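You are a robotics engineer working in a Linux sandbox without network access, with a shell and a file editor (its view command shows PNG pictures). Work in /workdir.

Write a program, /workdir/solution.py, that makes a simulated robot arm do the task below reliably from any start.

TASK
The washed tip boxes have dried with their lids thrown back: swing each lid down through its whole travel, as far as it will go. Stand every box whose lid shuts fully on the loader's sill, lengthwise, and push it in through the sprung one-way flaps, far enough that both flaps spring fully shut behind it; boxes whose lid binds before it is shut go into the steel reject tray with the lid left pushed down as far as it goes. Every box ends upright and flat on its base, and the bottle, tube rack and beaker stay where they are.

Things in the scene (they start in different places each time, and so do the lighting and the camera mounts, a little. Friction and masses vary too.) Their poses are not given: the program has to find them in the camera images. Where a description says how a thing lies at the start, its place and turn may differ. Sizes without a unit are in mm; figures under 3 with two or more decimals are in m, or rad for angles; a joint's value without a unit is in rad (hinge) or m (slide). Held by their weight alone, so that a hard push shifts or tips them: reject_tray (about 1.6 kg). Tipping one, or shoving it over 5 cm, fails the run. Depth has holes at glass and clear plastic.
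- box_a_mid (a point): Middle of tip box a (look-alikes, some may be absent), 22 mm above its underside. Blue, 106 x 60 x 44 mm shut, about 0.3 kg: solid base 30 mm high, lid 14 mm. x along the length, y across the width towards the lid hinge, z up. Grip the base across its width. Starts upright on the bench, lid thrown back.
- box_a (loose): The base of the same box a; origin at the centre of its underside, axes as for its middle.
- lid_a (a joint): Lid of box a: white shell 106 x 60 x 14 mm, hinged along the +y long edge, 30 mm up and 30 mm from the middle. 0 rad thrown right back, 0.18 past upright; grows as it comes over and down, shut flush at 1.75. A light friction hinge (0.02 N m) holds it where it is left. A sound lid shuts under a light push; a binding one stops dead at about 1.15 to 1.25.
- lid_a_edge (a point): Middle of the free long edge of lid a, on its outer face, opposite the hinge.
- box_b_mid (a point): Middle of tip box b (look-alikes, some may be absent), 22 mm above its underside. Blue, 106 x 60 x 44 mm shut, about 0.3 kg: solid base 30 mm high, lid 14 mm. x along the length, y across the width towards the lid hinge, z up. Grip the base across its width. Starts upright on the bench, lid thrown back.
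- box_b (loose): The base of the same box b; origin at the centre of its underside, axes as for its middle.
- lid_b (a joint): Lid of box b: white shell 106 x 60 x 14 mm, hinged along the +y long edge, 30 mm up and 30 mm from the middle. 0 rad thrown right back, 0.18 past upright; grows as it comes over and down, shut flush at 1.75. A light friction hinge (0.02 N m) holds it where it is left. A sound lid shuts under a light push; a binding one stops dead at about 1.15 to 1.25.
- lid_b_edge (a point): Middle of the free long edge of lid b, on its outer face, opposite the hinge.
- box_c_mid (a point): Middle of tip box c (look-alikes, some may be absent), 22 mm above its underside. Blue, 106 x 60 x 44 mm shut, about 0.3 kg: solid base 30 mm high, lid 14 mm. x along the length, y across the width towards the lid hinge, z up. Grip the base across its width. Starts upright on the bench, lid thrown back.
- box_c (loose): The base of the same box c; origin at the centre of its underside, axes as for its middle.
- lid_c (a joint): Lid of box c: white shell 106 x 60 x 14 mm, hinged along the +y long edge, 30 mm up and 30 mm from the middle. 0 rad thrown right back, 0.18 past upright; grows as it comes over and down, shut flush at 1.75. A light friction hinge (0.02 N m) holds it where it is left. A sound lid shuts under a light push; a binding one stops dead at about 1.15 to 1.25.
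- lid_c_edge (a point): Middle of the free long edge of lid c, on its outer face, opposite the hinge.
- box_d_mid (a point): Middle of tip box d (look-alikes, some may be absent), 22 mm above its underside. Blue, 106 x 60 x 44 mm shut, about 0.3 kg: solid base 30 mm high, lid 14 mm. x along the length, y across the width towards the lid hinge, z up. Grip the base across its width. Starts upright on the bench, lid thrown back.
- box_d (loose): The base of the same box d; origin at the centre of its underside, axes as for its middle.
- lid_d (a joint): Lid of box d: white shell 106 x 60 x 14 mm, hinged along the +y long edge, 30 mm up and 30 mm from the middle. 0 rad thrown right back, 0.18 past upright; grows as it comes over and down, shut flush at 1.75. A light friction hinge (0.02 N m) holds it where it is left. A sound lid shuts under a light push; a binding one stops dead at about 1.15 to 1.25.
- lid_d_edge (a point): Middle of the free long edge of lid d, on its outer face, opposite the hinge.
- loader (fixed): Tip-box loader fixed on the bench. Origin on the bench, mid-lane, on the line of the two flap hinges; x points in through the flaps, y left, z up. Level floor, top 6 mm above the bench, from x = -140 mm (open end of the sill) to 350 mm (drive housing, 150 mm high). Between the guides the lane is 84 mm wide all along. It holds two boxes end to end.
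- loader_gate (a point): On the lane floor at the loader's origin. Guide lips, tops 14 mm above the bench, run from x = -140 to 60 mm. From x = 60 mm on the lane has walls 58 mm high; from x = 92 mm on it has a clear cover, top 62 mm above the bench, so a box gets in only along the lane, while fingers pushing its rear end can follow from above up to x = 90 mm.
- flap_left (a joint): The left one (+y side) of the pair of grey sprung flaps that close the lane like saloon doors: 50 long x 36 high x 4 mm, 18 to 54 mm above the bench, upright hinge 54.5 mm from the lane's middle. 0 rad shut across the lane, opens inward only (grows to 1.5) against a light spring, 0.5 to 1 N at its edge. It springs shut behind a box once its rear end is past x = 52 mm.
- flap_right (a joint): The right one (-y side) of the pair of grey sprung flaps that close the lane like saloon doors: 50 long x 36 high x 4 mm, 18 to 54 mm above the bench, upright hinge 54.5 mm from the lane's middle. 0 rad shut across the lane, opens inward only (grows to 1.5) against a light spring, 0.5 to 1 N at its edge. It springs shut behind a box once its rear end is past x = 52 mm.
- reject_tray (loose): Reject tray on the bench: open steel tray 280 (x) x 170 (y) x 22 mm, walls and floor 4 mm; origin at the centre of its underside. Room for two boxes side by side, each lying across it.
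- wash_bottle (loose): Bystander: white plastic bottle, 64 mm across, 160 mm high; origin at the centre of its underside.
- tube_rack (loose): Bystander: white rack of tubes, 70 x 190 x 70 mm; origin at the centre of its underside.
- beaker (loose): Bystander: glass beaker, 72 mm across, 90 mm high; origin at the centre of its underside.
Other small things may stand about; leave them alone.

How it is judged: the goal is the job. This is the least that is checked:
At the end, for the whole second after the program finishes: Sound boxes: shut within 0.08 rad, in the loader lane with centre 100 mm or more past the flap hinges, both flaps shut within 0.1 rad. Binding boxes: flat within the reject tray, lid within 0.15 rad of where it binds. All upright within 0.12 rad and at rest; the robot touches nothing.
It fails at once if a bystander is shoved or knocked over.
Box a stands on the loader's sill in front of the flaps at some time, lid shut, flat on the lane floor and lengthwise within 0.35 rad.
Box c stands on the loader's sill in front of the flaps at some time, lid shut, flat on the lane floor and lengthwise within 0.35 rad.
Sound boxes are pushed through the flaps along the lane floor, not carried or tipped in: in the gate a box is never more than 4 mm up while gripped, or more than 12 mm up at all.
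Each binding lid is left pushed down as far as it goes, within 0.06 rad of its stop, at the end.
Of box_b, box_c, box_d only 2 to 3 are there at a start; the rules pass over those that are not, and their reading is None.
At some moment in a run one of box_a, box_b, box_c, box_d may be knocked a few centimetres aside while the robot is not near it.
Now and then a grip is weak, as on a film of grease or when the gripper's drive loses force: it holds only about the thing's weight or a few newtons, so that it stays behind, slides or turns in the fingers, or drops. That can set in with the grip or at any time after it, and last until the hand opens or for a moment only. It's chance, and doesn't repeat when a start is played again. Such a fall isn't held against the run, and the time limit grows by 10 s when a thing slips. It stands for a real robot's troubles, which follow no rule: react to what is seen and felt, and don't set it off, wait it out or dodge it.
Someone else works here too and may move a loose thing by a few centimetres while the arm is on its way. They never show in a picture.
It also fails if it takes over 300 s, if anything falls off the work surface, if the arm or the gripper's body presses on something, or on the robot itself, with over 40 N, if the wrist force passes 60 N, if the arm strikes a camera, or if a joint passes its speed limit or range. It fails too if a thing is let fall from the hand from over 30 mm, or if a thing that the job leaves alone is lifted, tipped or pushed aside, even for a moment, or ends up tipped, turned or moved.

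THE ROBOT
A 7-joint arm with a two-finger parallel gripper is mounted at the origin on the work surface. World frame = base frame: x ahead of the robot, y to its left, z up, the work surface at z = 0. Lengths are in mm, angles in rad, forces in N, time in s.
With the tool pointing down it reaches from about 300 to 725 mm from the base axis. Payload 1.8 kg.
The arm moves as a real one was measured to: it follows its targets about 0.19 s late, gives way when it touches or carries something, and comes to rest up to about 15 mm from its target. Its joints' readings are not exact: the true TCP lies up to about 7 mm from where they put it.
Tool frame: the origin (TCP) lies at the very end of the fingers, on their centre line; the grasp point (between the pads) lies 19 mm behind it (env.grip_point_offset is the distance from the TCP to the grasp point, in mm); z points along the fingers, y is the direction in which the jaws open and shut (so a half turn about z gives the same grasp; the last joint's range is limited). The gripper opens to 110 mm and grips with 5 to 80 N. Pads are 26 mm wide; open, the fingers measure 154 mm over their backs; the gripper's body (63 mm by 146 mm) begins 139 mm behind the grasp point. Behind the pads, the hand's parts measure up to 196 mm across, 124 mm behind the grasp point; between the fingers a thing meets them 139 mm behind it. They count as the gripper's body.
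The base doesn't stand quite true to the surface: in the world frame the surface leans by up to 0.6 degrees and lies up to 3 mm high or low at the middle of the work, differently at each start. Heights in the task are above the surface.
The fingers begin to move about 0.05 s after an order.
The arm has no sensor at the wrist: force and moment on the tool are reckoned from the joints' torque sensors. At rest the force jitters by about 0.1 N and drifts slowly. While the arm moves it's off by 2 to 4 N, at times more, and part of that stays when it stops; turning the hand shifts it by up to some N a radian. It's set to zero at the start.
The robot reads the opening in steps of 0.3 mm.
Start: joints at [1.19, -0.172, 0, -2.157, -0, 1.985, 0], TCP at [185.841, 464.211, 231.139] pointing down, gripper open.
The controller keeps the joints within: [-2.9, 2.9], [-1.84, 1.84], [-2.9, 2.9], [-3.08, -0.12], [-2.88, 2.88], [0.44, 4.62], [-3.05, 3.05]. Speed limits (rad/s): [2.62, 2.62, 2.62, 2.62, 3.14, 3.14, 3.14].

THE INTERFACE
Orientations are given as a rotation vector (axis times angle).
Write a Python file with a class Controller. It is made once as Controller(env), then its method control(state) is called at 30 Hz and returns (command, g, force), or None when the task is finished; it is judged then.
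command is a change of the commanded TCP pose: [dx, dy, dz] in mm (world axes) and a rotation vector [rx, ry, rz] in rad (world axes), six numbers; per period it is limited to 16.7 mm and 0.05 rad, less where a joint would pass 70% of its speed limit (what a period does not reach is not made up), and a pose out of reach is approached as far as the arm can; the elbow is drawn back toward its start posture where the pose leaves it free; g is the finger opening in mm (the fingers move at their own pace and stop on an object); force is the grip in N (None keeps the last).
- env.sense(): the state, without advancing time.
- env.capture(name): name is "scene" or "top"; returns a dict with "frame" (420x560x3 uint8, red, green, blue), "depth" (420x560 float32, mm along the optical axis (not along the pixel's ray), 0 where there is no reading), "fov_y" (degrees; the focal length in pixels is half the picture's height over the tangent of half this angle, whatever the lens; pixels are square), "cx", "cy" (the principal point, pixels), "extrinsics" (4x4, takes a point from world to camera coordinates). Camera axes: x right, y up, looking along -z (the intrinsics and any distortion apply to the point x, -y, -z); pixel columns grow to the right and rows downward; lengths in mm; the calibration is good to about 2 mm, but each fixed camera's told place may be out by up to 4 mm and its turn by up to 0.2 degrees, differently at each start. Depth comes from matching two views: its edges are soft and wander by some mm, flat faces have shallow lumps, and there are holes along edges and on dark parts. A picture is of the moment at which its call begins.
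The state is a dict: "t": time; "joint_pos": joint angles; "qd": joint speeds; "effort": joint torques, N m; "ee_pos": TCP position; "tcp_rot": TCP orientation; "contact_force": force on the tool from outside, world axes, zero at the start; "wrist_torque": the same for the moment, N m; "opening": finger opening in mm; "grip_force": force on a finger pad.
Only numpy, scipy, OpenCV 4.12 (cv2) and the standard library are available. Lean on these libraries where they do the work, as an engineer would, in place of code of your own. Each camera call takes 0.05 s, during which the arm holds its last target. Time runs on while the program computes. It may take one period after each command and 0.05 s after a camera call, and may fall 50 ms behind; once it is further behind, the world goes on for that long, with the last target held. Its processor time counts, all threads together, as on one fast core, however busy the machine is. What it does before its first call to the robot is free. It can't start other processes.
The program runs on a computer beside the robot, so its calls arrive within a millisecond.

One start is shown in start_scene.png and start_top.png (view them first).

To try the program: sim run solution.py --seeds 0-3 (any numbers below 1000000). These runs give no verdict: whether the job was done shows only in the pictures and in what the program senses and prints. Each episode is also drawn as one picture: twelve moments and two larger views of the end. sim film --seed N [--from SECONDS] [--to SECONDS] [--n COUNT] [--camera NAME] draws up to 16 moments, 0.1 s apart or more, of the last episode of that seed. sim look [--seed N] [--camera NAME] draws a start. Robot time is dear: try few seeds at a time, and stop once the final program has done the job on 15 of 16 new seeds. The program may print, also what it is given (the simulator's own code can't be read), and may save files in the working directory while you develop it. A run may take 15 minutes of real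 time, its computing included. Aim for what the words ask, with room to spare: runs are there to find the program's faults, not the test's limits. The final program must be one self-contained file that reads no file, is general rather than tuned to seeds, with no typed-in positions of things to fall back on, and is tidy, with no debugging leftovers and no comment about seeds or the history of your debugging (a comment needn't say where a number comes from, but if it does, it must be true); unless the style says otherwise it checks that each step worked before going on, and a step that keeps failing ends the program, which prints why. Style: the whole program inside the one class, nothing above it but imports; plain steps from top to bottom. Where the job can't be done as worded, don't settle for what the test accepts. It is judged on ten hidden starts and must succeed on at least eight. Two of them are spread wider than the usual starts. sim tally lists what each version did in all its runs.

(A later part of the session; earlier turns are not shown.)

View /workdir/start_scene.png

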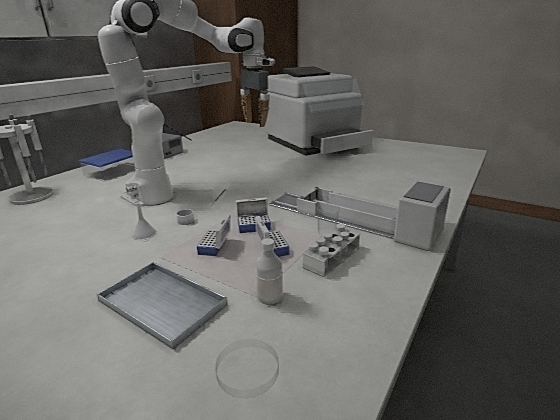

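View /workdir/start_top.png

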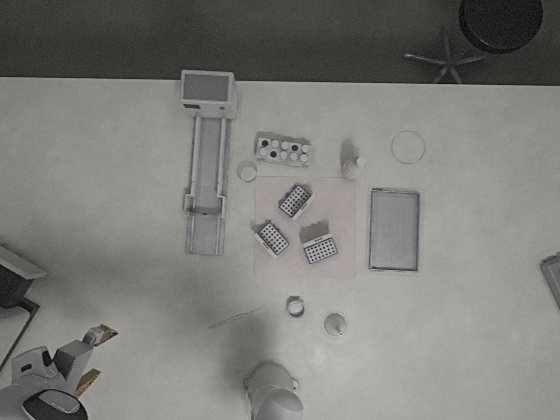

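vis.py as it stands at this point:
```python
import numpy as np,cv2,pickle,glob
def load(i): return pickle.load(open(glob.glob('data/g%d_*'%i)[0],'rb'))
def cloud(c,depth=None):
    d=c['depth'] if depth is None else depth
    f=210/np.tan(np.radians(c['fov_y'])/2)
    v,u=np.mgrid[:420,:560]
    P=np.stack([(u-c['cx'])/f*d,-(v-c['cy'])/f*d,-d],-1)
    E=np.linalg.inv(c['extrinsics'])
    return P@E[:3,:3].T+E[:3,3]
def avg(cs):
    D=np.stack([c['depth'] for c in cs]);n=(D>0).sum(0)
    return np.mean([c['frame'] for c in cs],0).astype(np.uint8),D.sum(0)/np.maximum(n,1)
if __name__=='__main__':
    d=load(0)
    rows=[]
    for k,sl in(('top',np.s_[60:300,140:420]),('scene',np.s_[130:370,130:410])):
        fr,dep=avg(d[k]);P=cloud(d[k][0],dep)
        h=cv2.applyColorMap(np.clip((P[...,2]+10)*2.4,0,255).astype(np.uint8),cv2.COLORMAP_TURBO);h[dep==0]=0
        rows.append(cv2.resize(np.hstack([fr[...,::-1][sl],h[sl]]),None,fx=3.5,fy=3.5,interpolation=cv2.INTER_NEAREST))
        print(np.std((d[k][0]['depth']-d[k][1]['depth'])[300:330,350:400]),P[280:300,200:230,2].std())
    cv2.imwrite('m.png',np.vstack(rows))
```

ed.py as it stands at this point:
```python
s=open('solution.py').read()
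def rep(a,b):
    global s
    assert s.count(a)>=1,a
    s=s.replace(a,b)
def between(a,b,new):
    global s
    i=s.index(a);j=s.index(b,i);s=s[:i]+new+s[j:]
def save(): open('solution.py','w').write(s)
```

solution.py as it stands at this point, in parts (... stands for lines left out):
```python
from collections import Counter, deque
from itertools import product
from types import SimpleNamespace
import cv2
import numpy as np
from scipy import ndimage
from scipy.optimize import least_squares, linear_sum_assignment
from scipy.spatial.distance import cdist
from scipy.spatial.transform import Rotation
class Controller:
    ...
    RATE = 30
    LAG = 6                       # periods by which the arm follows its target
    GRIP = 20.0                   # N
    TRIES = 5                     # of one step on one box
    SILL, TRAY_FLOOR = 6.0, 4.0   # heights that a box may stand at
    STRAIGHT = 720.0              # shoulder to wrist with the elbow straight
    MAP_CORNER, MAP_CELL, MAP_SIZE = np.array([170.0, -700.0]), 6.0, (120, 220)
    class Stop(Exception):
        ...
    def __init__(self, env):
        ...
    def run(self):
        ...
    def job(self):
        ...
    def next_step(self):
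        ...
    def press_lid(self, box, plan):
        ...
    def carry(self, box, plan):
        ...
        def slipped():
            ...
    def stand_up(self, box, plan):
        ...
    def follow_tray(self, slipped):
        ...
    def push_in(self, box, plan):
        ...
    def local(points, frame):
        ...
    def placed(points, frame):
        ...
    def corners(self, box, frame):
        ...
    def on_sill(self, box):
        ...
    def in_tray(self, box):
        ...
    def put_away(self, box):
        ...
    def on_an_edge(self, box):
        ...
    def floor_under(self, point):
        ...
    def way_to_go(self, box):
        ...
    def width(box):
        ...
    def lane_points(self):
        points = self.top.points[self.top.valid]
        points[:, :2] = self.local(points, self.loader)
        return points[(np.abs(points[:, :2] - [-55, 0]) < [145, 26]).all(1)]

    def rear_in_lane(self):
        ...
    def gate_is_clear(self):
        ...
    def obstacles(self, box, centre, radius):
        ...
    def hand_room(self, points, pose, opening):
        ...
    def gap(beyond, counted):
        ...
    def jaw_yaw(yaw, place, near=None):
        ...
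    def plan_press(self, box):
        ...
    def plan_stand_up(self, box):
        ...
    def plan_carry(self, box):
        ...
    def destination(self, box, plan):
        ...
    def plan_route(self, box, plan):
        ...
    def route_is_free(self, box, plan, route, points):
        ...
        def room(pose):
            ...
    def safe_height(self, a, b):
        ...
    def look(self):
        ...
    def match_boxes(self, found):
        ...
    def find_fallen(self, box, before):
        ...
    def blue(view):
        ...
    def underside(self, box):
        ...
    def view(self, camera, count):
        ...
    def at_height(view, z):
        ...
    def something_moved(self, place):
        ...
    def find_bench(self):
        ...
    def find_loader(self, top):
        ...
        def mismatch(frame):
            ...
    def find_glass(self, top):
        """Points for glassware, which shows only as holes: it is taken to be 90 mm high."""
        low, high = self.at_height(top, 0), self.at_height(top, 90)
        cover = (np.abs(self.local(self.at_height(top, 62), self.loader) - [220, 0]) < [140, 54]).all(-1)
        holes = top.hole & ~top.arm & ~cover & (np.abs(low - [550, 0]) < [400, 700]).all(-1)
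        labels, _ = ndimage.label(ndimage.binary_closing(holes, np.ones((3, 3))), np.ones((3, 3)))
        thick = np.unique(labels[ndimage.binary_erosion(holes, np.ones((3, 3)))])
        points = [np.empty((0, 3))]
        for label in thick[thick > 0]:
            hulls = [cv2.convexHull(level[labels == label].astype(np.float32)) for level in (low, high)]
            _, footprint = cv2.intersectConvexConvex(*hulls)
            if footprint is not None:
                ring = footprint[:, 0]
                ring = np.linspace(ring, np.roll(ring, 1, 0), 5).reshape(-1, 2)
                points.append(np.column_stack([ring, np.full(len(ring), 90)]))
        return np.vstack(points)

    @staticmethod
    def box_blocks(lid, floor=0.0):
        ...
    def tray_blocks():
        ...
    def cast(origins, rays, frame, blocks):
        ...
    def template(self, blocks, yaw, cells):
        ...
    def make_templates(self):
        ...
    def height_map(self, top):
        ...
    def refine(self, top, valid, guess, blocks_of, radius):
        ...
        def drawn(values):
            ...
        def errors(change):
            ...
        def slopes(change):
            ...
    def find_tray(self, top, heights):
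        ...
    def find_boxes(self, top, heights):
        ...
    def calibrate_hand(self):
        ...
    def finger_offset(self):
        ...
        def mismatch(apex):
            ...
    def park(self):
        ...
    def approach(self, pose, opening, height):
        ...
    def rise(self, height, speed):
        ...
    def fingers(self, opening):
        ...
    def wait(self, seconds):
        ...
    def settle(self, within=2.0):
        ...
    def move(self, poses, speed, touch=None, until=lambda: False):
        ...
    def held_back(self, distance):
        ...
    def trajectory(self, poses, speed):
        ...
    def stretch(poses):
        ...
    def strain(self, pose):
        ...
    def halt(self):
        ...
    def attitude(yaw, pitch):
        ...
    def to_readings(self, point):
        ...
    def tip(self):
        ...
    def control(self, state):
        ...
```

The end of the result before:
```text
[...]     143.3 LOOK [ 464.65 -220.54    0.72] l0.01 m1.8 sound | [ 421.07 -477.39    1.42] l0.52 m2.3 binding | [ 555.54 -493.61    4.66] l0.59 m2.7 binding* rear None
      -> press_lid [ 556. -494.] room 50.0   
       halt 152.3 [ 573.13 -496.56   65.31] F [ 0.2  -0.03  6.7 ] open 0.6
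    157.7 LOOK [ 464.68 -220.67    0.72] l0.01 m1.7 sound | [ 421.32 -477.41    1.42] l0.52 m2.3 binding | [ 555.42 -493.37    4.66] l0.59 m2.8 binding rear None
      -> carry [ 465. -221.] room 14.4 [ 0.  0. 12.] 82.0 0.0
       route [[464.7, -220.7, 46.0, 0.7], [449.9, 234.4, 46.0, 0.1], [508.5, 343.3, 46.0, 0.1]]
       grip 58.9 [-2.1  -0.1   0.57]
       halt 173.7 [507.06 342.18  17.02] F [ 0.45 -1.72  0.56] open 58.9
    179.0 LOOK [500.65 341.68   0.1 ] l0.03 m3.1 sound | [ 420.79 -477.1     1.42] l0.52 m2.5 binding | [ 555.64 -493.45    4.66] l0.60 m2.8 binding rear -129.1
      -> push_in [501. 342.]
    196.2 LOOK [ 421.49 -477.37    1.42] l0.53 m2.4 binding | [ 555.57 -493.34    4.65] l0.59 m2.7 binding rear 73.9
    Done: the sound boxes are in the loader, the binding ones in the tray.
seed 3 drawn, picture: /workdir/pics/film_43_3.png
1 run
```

```bash
cd /workdir; cat > tg.py <<'E'
from vis import load
import solution,numpy as np,cv2
class Env:
    def __init__(s,d): s.d=d;s.i=0
    def capture(s,k): s.i+=1;return s.d[k][s.i%4]
    def sense(s): return s.d['st']
ims=[]
for i in range(16):
    d=load(i);c=solution.Controller(Env(d));c.find_bench();top=c.view('top',4);c.loader=c.find_loader(top);g=c.find_glass(top)
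    im=top.colour[...,::-1].copy();im[top.hole]=(0,0,255);im=cv2.resize(im,None,fx=2,fy=2,interpolation=0)
    s=d['top'][0];f=210/np.tan(np.radians(s['fov_y'])/2)
    for p in g:
        q=s['extrinsics']@[p[0],p[1],0,1];cv2.circle(im,(int(2*(s['cx']+f*q[0]/-q[2])),int(2*(s['cy']-f*q[1]/-q[2]))),1,(0,255,0),-1)
    ims.append(im[230:600,380:860])
cv2.imwrite('m.png',np.vstack([np.hstack(ims[i:i+4]) for i in(0,4,8,12)]))
E
python3 tg.py
```

View /workdir/m.png

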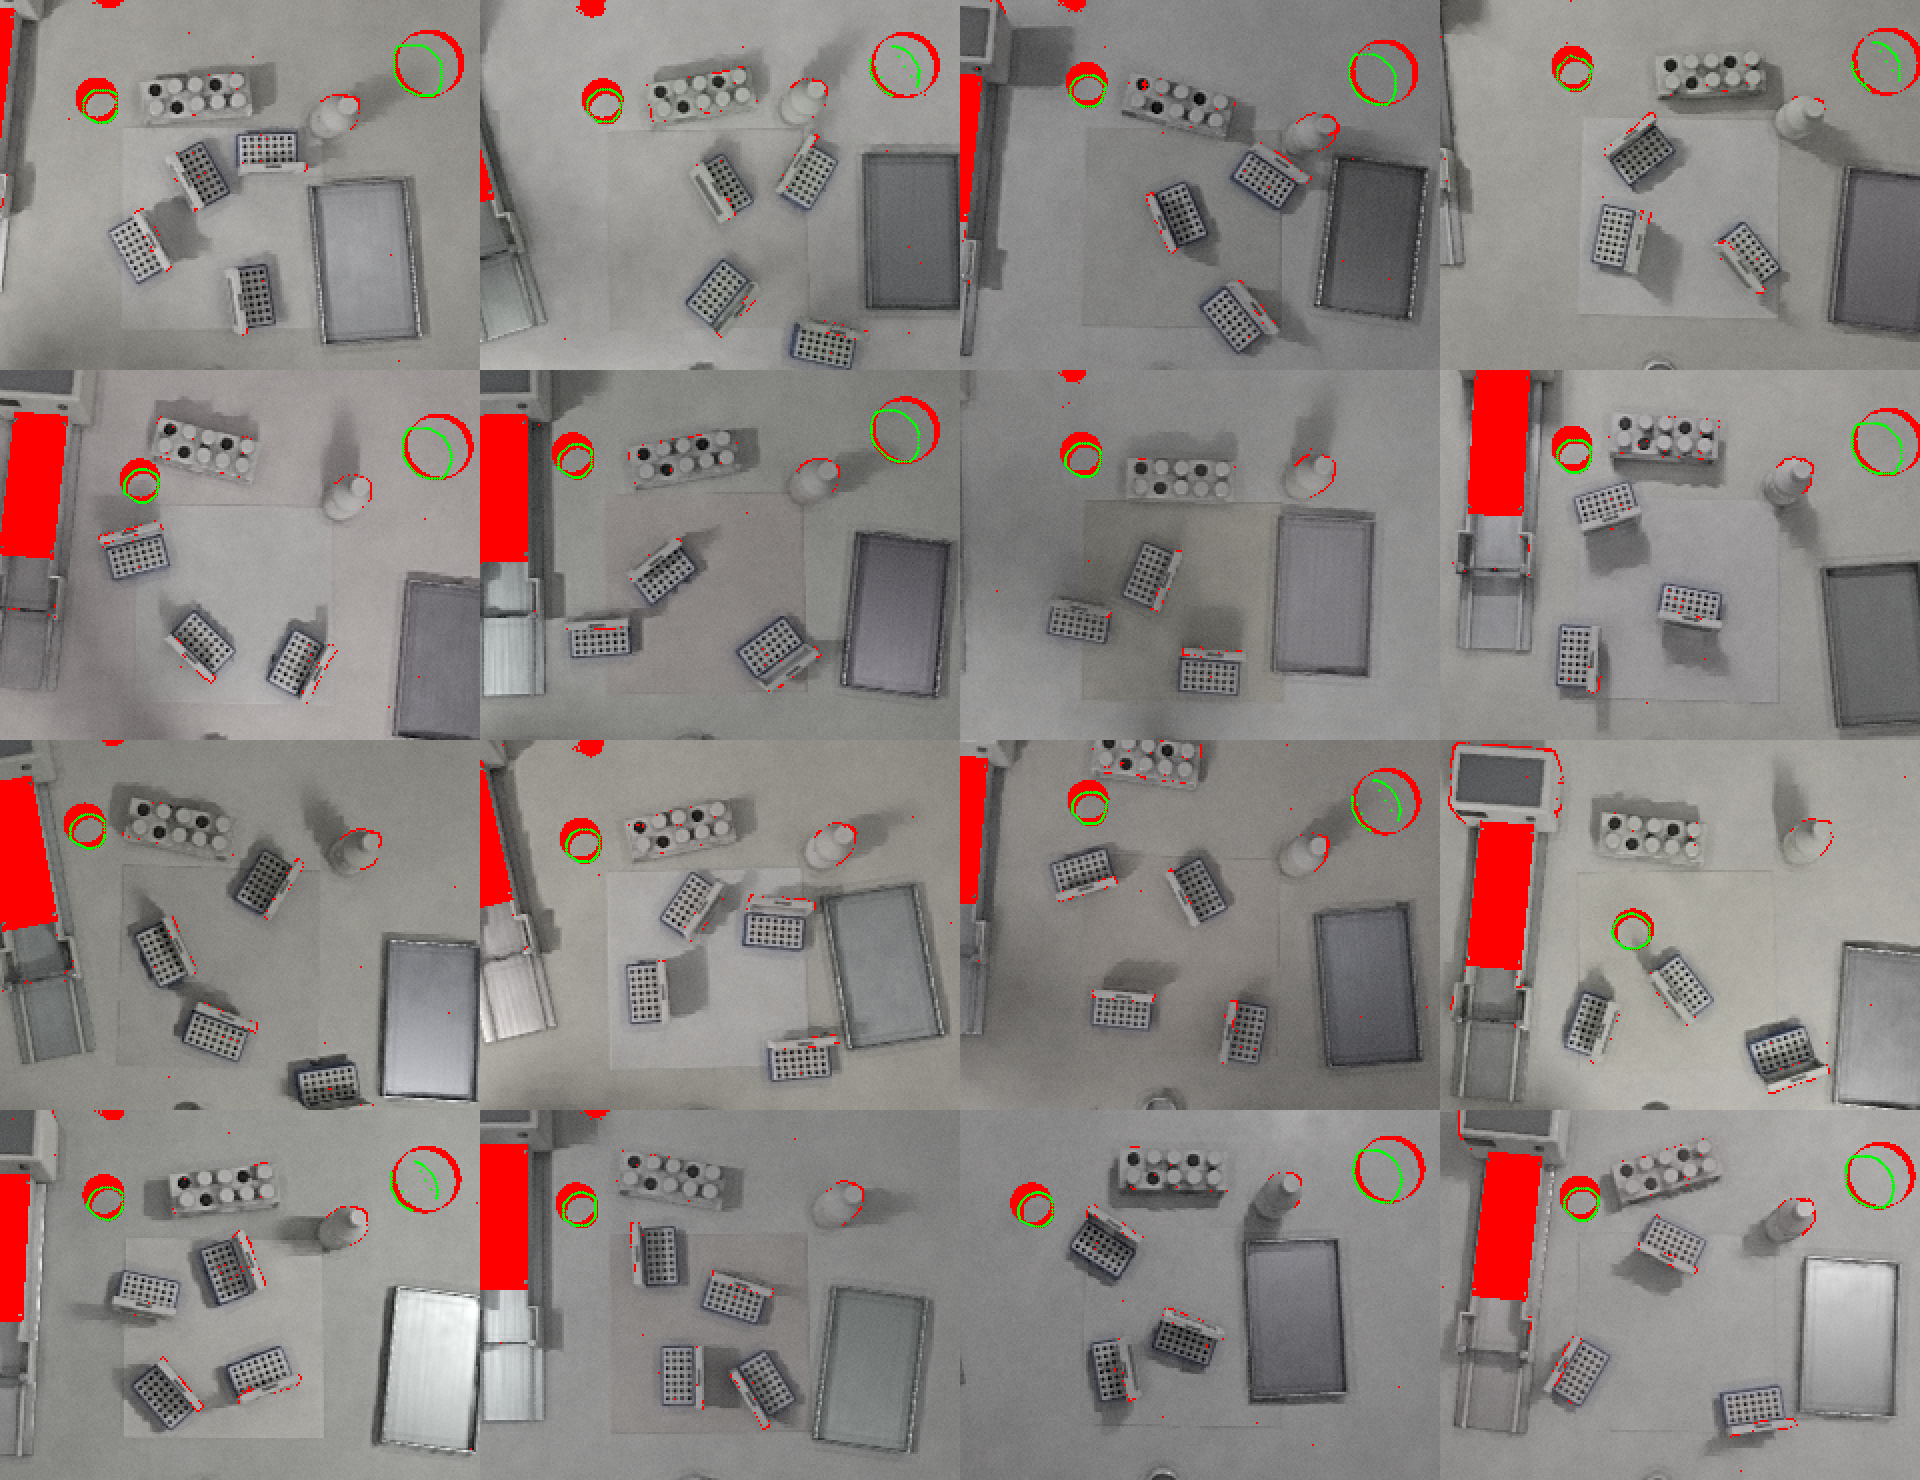

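```bash
cd /workdir; python3 - <<'E'
from ed import *
between("        labels, _ = ndimage.label(ndimage.binary_closing(holes","        return np.vstack(points)",'''        labels, _ = ndimage.label(ndimage.binary_closing(holes, np.ones((3, 3))), np.ones((3, 3)))
        points = [np.empty((0, 3))]
        for label in np.flatnonzero(np.bincount(labels.ravel()) > 40)[1:]:
            hulls = [cv2.convexHull(level[labels == label].astype(np.float32)) for level in (low, high)]
            _, footprint = cv2.intersectConvexConvex(*hulls)
            if footprint is None:
                continue
            solid = ndimage.binary_erosion(holes & (labels == label), np.ones((4, 4))).any()
            if solid or min(cv2.minAreaRect(footprint)[1]) > 45:   # not just holes along an edge
                ring = np.linspace(footprint[:, 0], np.roll(footprint[:, 0], 1, 0), 5).reshape(-1, 2)
                outward = ring - np.array(cv2.minEnclosingCircle(footprint)[0])
                ring += 5 * outward / (np.linalg.norm(outward, axis=1, keepdims=True) + 1e-6)
                points.append(np.column_stack([ring, np.full(len(ring), 90)]))
''')
rep("[-55, 0]) < [145, 26]","[-36, 0]) < [126, 26]")
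save()
E
python3 tg.py; sed -n 1,360p solution.py; awk 'length>115' solution.py; wc -l solution.py
```

View /workdir/m.png

```text
from collections import Counter, deque
from itertools import product
from types import SimpleNamespace

import cv2
import numpy as np
from scipy import ndimage
from scipy.optimize import least_squares, linear_sum_assignment
from scipy.spatial.distance import cdist
from scipy.spatial.transform import Rotation


class Controller:
    """Shuts the tip boxes' lids, loads the sound boxes and puts the binding ones in the tray.

    The job is a loop: park the arm, look, do the one step that is due. So each look checks the
    step before it, and a slip or a moved box only means that a step comes up again.

    Lengths are mm in the top camera's world, with heights above the bench. A frame is
    (x, y, yaw), a pose of the fingertips (x, y, z, yaw, pitch). A lid's angle is 0 when shut.
    Methods that take time are generators which yield once per control period.
    """

    RATE = 30
    LAG = 6                       # periods by which the arm follows its target
    GRIP = 20.0                   # N
    TRIES = 5                     # of one step on one box
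    SILL, TRAY_FLOOR = 6.0, 4.0   # heights that a box may stand at
    STRAIGHT = 720.0              # shoulder to wrist with the elbow straight
    MAP_CORNER, MAP_CELL, MAP_SIZE = np.array([170.0, -700.0]), 6.0, (120, 220)

    class Stop(Exception):
        """The job cannot go on; the message says why."""

    def __init__(self, env):
        self.env = env
        self.make_templates()
        self.bench = np.zeros(3)          # the bench's plane: z = bench . (x, y, 1)
        self.offsets = np.zeros((1, 4))   # rows of azimuth and seen less read fingertip position
        self.boxes, self.top, self.tray = [], None, None
        self.carried = None               # the box last picked up, and the heights seen without it
        self.state = env.sense()
        self.sent = self.state["ee_pos"], Rotation.from_rotvec(self.state["tcp_rot"])
        self.goal = np.append(self.sent[0], [self.sent[1].as_euler("xyz")[2], 0])
        self.recent_goals = deque([self.goal] * self.LAG, self.LAG)
        self.trims = deque([np.zeros(6)], 2 * self.LAG)
        self.error = np.zeros(6)
        self.opening = 0.0
        self.steps = self.run()

    # ------------------------------------------------------------------ the job

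    def run(self):
        try:
            yield from self.job()
            print("Done: the sound boxes are in the loader, the binding ones in the tray.")
        except self.Stop as reason:
            print("Stopped:", reason)

    def job(self):
        self.find_bench()
        self.look()
        yield from self.calibrate_hand()
        while True:
            yield from self.park()
            for _ in range(3):   # a box that is just sliding is missed
                self.look()
                if all(box.stance or box.pushed for box in self.boxes):
                    break
            step, box, plan = self.next_step()
            if step is None:
                return
            box.tries[step.__name__] += 1
            if box.tries[step.__name__] > self.TRIES + (step == self.press_lid):
                raise self.Stop(f"{step.__name__} keeps failing on the box at {box.frame[:2].round()}")
            yield from step(box, plan)

    def next_step(self):
        """What is due: a box on the sill goes in, then all lids come down, then boxes are carried."""
        for box in self.boxes:
            if box.pushed or box.stance == "flat" and box.kind == "sound" and not box.lid_due \
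                    and self.on_sill(box):
                return self.push_in, box, None
        lids, others = [], []
        for box in self.boxes:
            if box.stance == "on its side":
                others.append((self.stand_up, box, self.plan_stand_up(box)))
            elif box.stance == "flat" and box.lid_due:
                lids.append((self.press_lid, box, self.plan_press(box)))
            elif box.stance and not self.put_away(box):
                others.append((self.carry, box, self.plan_carry(box)))
        steps = [step for step in lids if step[2].room > 3] \
            or [step for step in lids + others if step[2].room > -1]
        if steps:
            return max(steps, key=lambda step: min(step[2].room, 6) - step[2].risk
                       + 9 * (step[1].stance != "flat") - self.way_to_go(step[1]) / 200)
        if lids or others:
            raise self.Stop("there is no room for the fingers to handle the boxes that are left")
        if not all(box.stance for box in self.boxes):
            raise self.Stop("a box is out of sight, on its end or upside down")
        return None, None, None

    def press_lid(self, box, plan):
        """Sweep the lid over with the side of the shut fingers, then press it down until it stops.
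        The height at which it stops tells a sound lid from a binding one."""
        if not (yield from self.approach(plan.start, 0, box.floor + 108)):
            return
        if (yield from self.move([plan.start], 70, touch=5)):
            return
        yield from self.settle()
        yield from self.move([plan.over], 55)
        if (yield from self.move([plan.down], 30, touch=6)):
            box.kind = "sound" if self.goal[2] - box.floor < 51 else "binding"
            box.lid_due, box.pressed_to = False, None
        yield from self.rise(box.floor + 85, 90)

    def carry(self, box, plan):
        """Grip the base across its width and stand the box on the sill or in the tray.
        If it slips, whatever is still held is set down there and then."""
        if not (yield from self.approach(plan.pose, plan.opening, box.floor + 90)):
            return
        if (yield from self.move([plan.pose], 60, touch=5)):
            return
        yield from self.settle()
        yield from self.fingers(0)
        gripped = self.state["opening"]
        if not 55 < gripped < plan.opening - 6:
            yield from self.fingers(plan.opening)
            return

        def slipped():
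            return self.state["opening"] < (gripped - 4 if box.stance == "flat" else 55)

        self.carried = box, np.where(ndimage.binary_dilation(box.pixels, iterations=3), 0,
                                     self.top.points[..., 2])
        lost = (yield from self.move(plan.route[:1], 70, until=slipped)) \
            or (yield from self.move(plan.route[1:], 140, until=lambda: slipped() or self.held_back(20)))
        if not lost and box.kind == "binding":
            yield from self.follow_tray(slipped)
        if not slipped():
            yield from self.settle()
        down = [*self.goal[:2], plan.grip[2] - 8, *self.goal[3:]]
        yield from self.move([down], 35, touch=5.5, until=lambda: self.state["opening"] < 10)
        box.lid_due = slipped() or box.stance != "flat" or box.kind == "binding"
        box.frame = np.append(self.goal[:2], box.frame[2])
        yield from self.fingers(self.width(box) + 20)
        yield from self.rise(self.goal[2] + 70, 110)

    def stand_up(self, box, plan):
        """Roll a box that fell on its side back onto its base."""
        if not (yield from self.approach(plan.path[0], 0, box.floor + 95)):
            return
        if (yield from self.move(plan.path[:1], 60, touch=5)):
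            return
        yield from self.settle()
        yield from self.move(plan.path[1:], 35, until=lambda: self.held_back(14))
        box.lid_due = True
        yield from self.rise(box.floor + 95, 90)

    def follow_tray(self, slipped):
        """Before the box comes down, make up for any shift of the tray since the last look."""
        top = self.view("top", 2)
        tray = self.find_tray(top, self.height_map(top))
        if tray is not None and np.linalg.norm(tray[:2] - self.tray[:2]) > 6:
            turn = (tray[2] - self.tray[2] + np.pi / 2) % np.pi - np.pi / 2
            pose = self.goal.copy()
            pose[:2] = self.placed(self.local(pose, self.tray), np.append(tray[:2], self.tray[2] + turn))
            pose[3] += turn
            yield from self.move([pose], 80, until=slipped)

    def push_in(self, box, plan):
        """Push the box's rear end along the lane until it is well past the flaps' sweep."""
        rear = self.rear_in_lane()
        if rear is None:
            raise self.Stop("the flaps are not shut, and no box is seen to hold them")
        yaw = self.jaw_yaw(self.loader[2], self.loader)
        start, end = (np.append(self.placed([x, 0], self.loader), [23, yaw, 0]) for x in (rear - 28, 61))
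        end[4] = -np.cos(yaw - self.loader[2]) * min(self.strain(end) / 250, 0.3)   # leaning adds reach
        if not (yield from self.approach(start, 20, 80)):
            return
        if (yield from self.move([start], 70, touch=5)):
            return
        yield from self.settle()
        box.pushed = True
        yield from self.move([end], 65, until=lambda: self.held_back(14))
        yield from self.settle()
        back = self.goal.copy()
        back[:2] -= 6 * np.array([np.cos(self.loader[2]), np.sin(self.loader[2])])
        back[2] = 85
        yield from self.move([back], 90)

    # ------------------------------------------------------------------ where things are

    @staticmethod
    def local(points, frame):
        """The x, y of points, as seen from a frame."""
        c, s = np.cos(frame[2]), np.sin(frame[2])
        return (np.asarray(points)[..., :2] - frame[:2]) @ np.array([[c, -s], [s, c]])

    @staticmethod
    def placed(points, frame):
        """The inverse of local()."""
        c, s = np.cos(frame[2]), np.sin(frame[2])
        return np.asarray(points) @ np.array([[c, s], [-s, c]]) + frame[:2]

    def corners(self, box, frame):
        return self.local(self.placed(list(product((-53, 53), (-30, 30))), box.frame), frame)

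    def on_sill(self, box):
        return (np.abs(self.corners(box, self.loader) - [-76, 0]) < [78, 43]).all()

    def in_tray(self, box):
        return (np.abs(self.corners(box, self.tray)) < [138, 83]).all()

    def put_away(self, box):
        """A binding box in the tray, and not so near its middle that one still to come has no room."""
        waiting = any(other.kind == "binding" and not self.in_tray(other) for other in self.boxes)
        return box.kind == "binding" and box.stance == "flat" and self.in_tray(box) \
            and not (waiting and abs(self.local(box.frame, self.tray)[0]) < 30)

    def on_an_edge(self, box):
        """Whether the box lies across the tray's rim or the loader's guides."""
        under = self.placed(list(product(np.linspace(-53, 53, 9), (-30, 0, 30))), box.frame)
        over_tray = (np.abs(self.local(under, self.tray)) < [136, 81]).all(1).any()
        over_sill = (np.abs(self.local(under, self.loader) - [-70, 0]) < [66, 60]).all(1).any()
        return over_tray and not self.in_tray(box) or over_sill and not self.on_sill(box)

    def floor_under(self, point):
        if (np.abs(self.local(point, self.loader) - [105, 0]) < [245, 60]).all():
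            return self.SILL
        return self.TRAY_FLOOR * (np.abs(self.local(point, self.tray)) < [140, 85]).all()

    def way_to_go(self, box):
        return np.linalg.norm(box.frame[:2] - (self.loader if box.kind == "sound" else self.tray)[:2])

    @staticmethod
    def width(box):
        """What the jaws meet: the back of a binding lid stands out beyond the base."""
        return 66.0 if box.kind == "binding" else 60.0

    def lane_points(self):
        points = self.top.points[self.top.valid]
        points[:, :2] = self.local(points, self.loader)
        return points[(np.abs(points[:, :2] - [-36, 0]) < [126, 26]).all(1)]

    def rear_in_lane(self):
        """How far along the lane the rear end of the hindmost box is."""
        x, _, z = self.lane_points().T
        x = x[(z > 36) & (np.abs(x) > 8)]
        return np.percentile(x, 2) if len(x) > 20 else None

    def gate_is_clear(self):
        """Both flaps lie across the lane, and a box stands beyond their sweep."""
        x, y, z = self.lane_points().T
        flaps = [np.sum((np.abs(x) < 7) & (side * y > 6) & (z > 22)) for side in (1, -1)]
        rear = self.rear_in_lane()
        return min(flaps) >= 4 and rear is not None and rear > 55

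    # ------------------------------------------------------------------ planning

    def obstacles(self, box, centre, radius):
        """Points of everything but the box that stands within radius of centre."""
        own = ndimage.binary_dilation(box.pixels, iterations=3)
        points = self.top.points[self.top.valid & ~own & (self.top.points[..., 2] > 10)]
        points = np.vstack([points, self.glass])
        return points[np.linalg.norm(points[:, :2] - centre[:2], axis=1) < radius]

    def hand_room(self, points, pose, opening):
        """Least sideways gap between the points and the hand, whose fingers are wedges."""
        tool = (points - pose[:3]) @ self.attitude(*pose[3:]).as_matrix()
        up = -tool[:, 2]
        half_y = opening / 2 + np.clip(2 + 0.5 * up, 2, 43)
        half = np.where(up[:, None] > 135, [32, max(73, opening / 2 + 43)],
                        np.column_stack([np.full(len(up), 13), half_y]))
        return self.gap(np.abs(tool[:, :2]) - half, up > -6)

    @staticmethod
    def gap(beyond, counted):
        """Least distance from a rectangle, given how far points lie beyond its sides."""
        beyond = beyond[counted]
        distance = np.linalg.norm(np.maximum(beyond, 0), axis=1) + np.minimum(beyond.max(1), 0)
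        return distance.min(initial=50)

    @staticmethod
    def jaw_yaw(yaw, place, near=None):
        """Of yaw and its half turns, the one nearest to near that suits the last joint at place."""
        azimuth = np.arctan2(place[1], place[0])
        options = yaw + np.pi * np.arange(-4, 5)
        options = options[np.abs(options - azimuth) < 2.3]
        return options[np.argmin(np.abs(options - (azimuth if near is None else near)))]

    def plan_press(self, box):
        """The fingers' leading corner starts behind the lid, stops short of where a lid may bind,
        and then goes almost straight down, so that a binding box is neither dragged nor tipped."""
        points = self.obstacles(box, box.frame, 250)
        yaw = self.jaw_yaw(box.frame[2] + np.pi / 2, box.frame)
        behind = 40 + 14 * np.sin(box.lid) - min(40 * np.cos(box.lid), 60 * np.cos(box.lid))
        path = [(behind, 72), (5, 72), (-3, 32)] if box.lid > 0.75 else [(2, 80), (2, 78), (-3, 32)]
        plans = []
        for shift, closer, pitch in product((0, -12, 12, -24, 24, -36, 36), (0, 4), (0, -0.2, 0.2)):
            start, over, down = poses = [
                np.append(self.placed([shift, y + 13 - closer * (y == behind)], box.frame),
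                          [box.floor + z, yaw, pitch]) for y, z in path]
            room = min(self.hand_room(points, pose, 0) for pose in poses)
            cost = abs(shift) / 12 + 0.8 * closer + 25 * abs(pitch) + self.strain(start) / 3
            plans.append(SimpleNamespace(start=start, over=over, down=down, room=room, risk=0,
                                         merit=min(room, 12) - cost))
        return max(plans, key=lambda plan: plan.merit)

    def plan_stand_up(self, box):
        """The fingers push on the lid, and rise with it on an arc about the base's lower edge."""
        points = self.obstacles(box, box.frame, 250)
        yaw = self.jaw_yaw(box.frame[2] + np.pi / 2, box.frame)
        lid_side = self.local(self.top.points[box.pixels], box.frame)[:, 1].min()
        contact = [-52 if box.kind == "binding" else -44, 46]
        arc = [(min(lid_side, contact[0]) - 9, contact[1])] \
            + [self.placed(contact, [0, 0, -roll]) for roll in np.linspace(0, 0.85, 5)]
        plans = []
        for shift in (0, -15, 15, -30, 30):
            path = [np.append(self.placed([shift, y - 13], box.frame), [box.floor + z, yaw, 0]) for y, z in arc]
            plans.append(SimpleNamespace(path=path, room=self.hand_room(points, path[0], 0), risk=0))
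        return max(plans, key=lambda plan: min(plan.room, 8))

    def plan_carry(self, box):
        """Grip at the middle if there is room; else off the middle, higher, narrower or leaning."""
        points = self.obstacles(box, box.frame, 250)
        yaw = self.jaw_yaw(box.frame[2], box.frame)
        width = self.width(box)
        plans = []
        for shift, height, slack, pitch in product((0, -10, 10, -20, 20, -30, 30), (12, 19),
                                                   (22, 13) if box.stance == "flat" else (32, 22), (0, -0.3, 0.3)):
            grip = np.array([shift, (width - 60) / 2, height])
            pose = np.append(self.placed(grip[:2], box.frame), [box.floor + height, yaw, pitch])
            room = min(self.hand_room(points, pose + [0, 0, up, 0, 0], width + slack) for up in (0, 40))
            cost = abs(shift) / 4 + (height - 12) / 3 - slack / 3 + 14 * abs(pitch) + self.strain(pose) / 4
            plans.append(SimpleNamespace(pose=pose, grip=grip, opening=width + slack, room=room,
                                         merit=min(room, 9) - cost))
            if plans[0].room >= 9 and not self.strain(pose):
                break
        plan = max(plans, key=lambda plan: plan.merit)
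        plan.target, room = self.destination(box, plan)
        plan.room = min(plan.room, max(room, 0) if box.kind == "sound" else room)
        plan.route = self.plan_route(box, plan)
        plan.risk = max(plan.route[0, 2] - 65, 0) / 15
        return plan

    def destination(self, box, plan):
        """The hand's pose with the box on the sill or at the better end of the tray, and the room there."""
        if box.kind == "sound":
            frame, floor, turn, spots = self.loader, self.SILL, 0, [(-72, 0, 0)]
        else:
            frame, floor, turn = self.tray, self.TRAY_FLOOR, np.pi / 2
            spots = [(side * x, y, abs(x - 70) / 7 + abs(y) / 10)
                     for side, x, y in product((-1, 1), (70, 84, 50), (0, -10, 10))]
        points = self.obstacles(box, frame, 350)
        points = points[points[:, 2] > (20 if box.kind == "sound" else 0)]   # the tips pass above the lips
        options = []
        for x, y, cost in spots:
            spot = self.placed([x, y], frame)
            yaw = self.jaw_yaw(frame[2] + turn, spot, near=plan.pose[3])
895 solution.py
```

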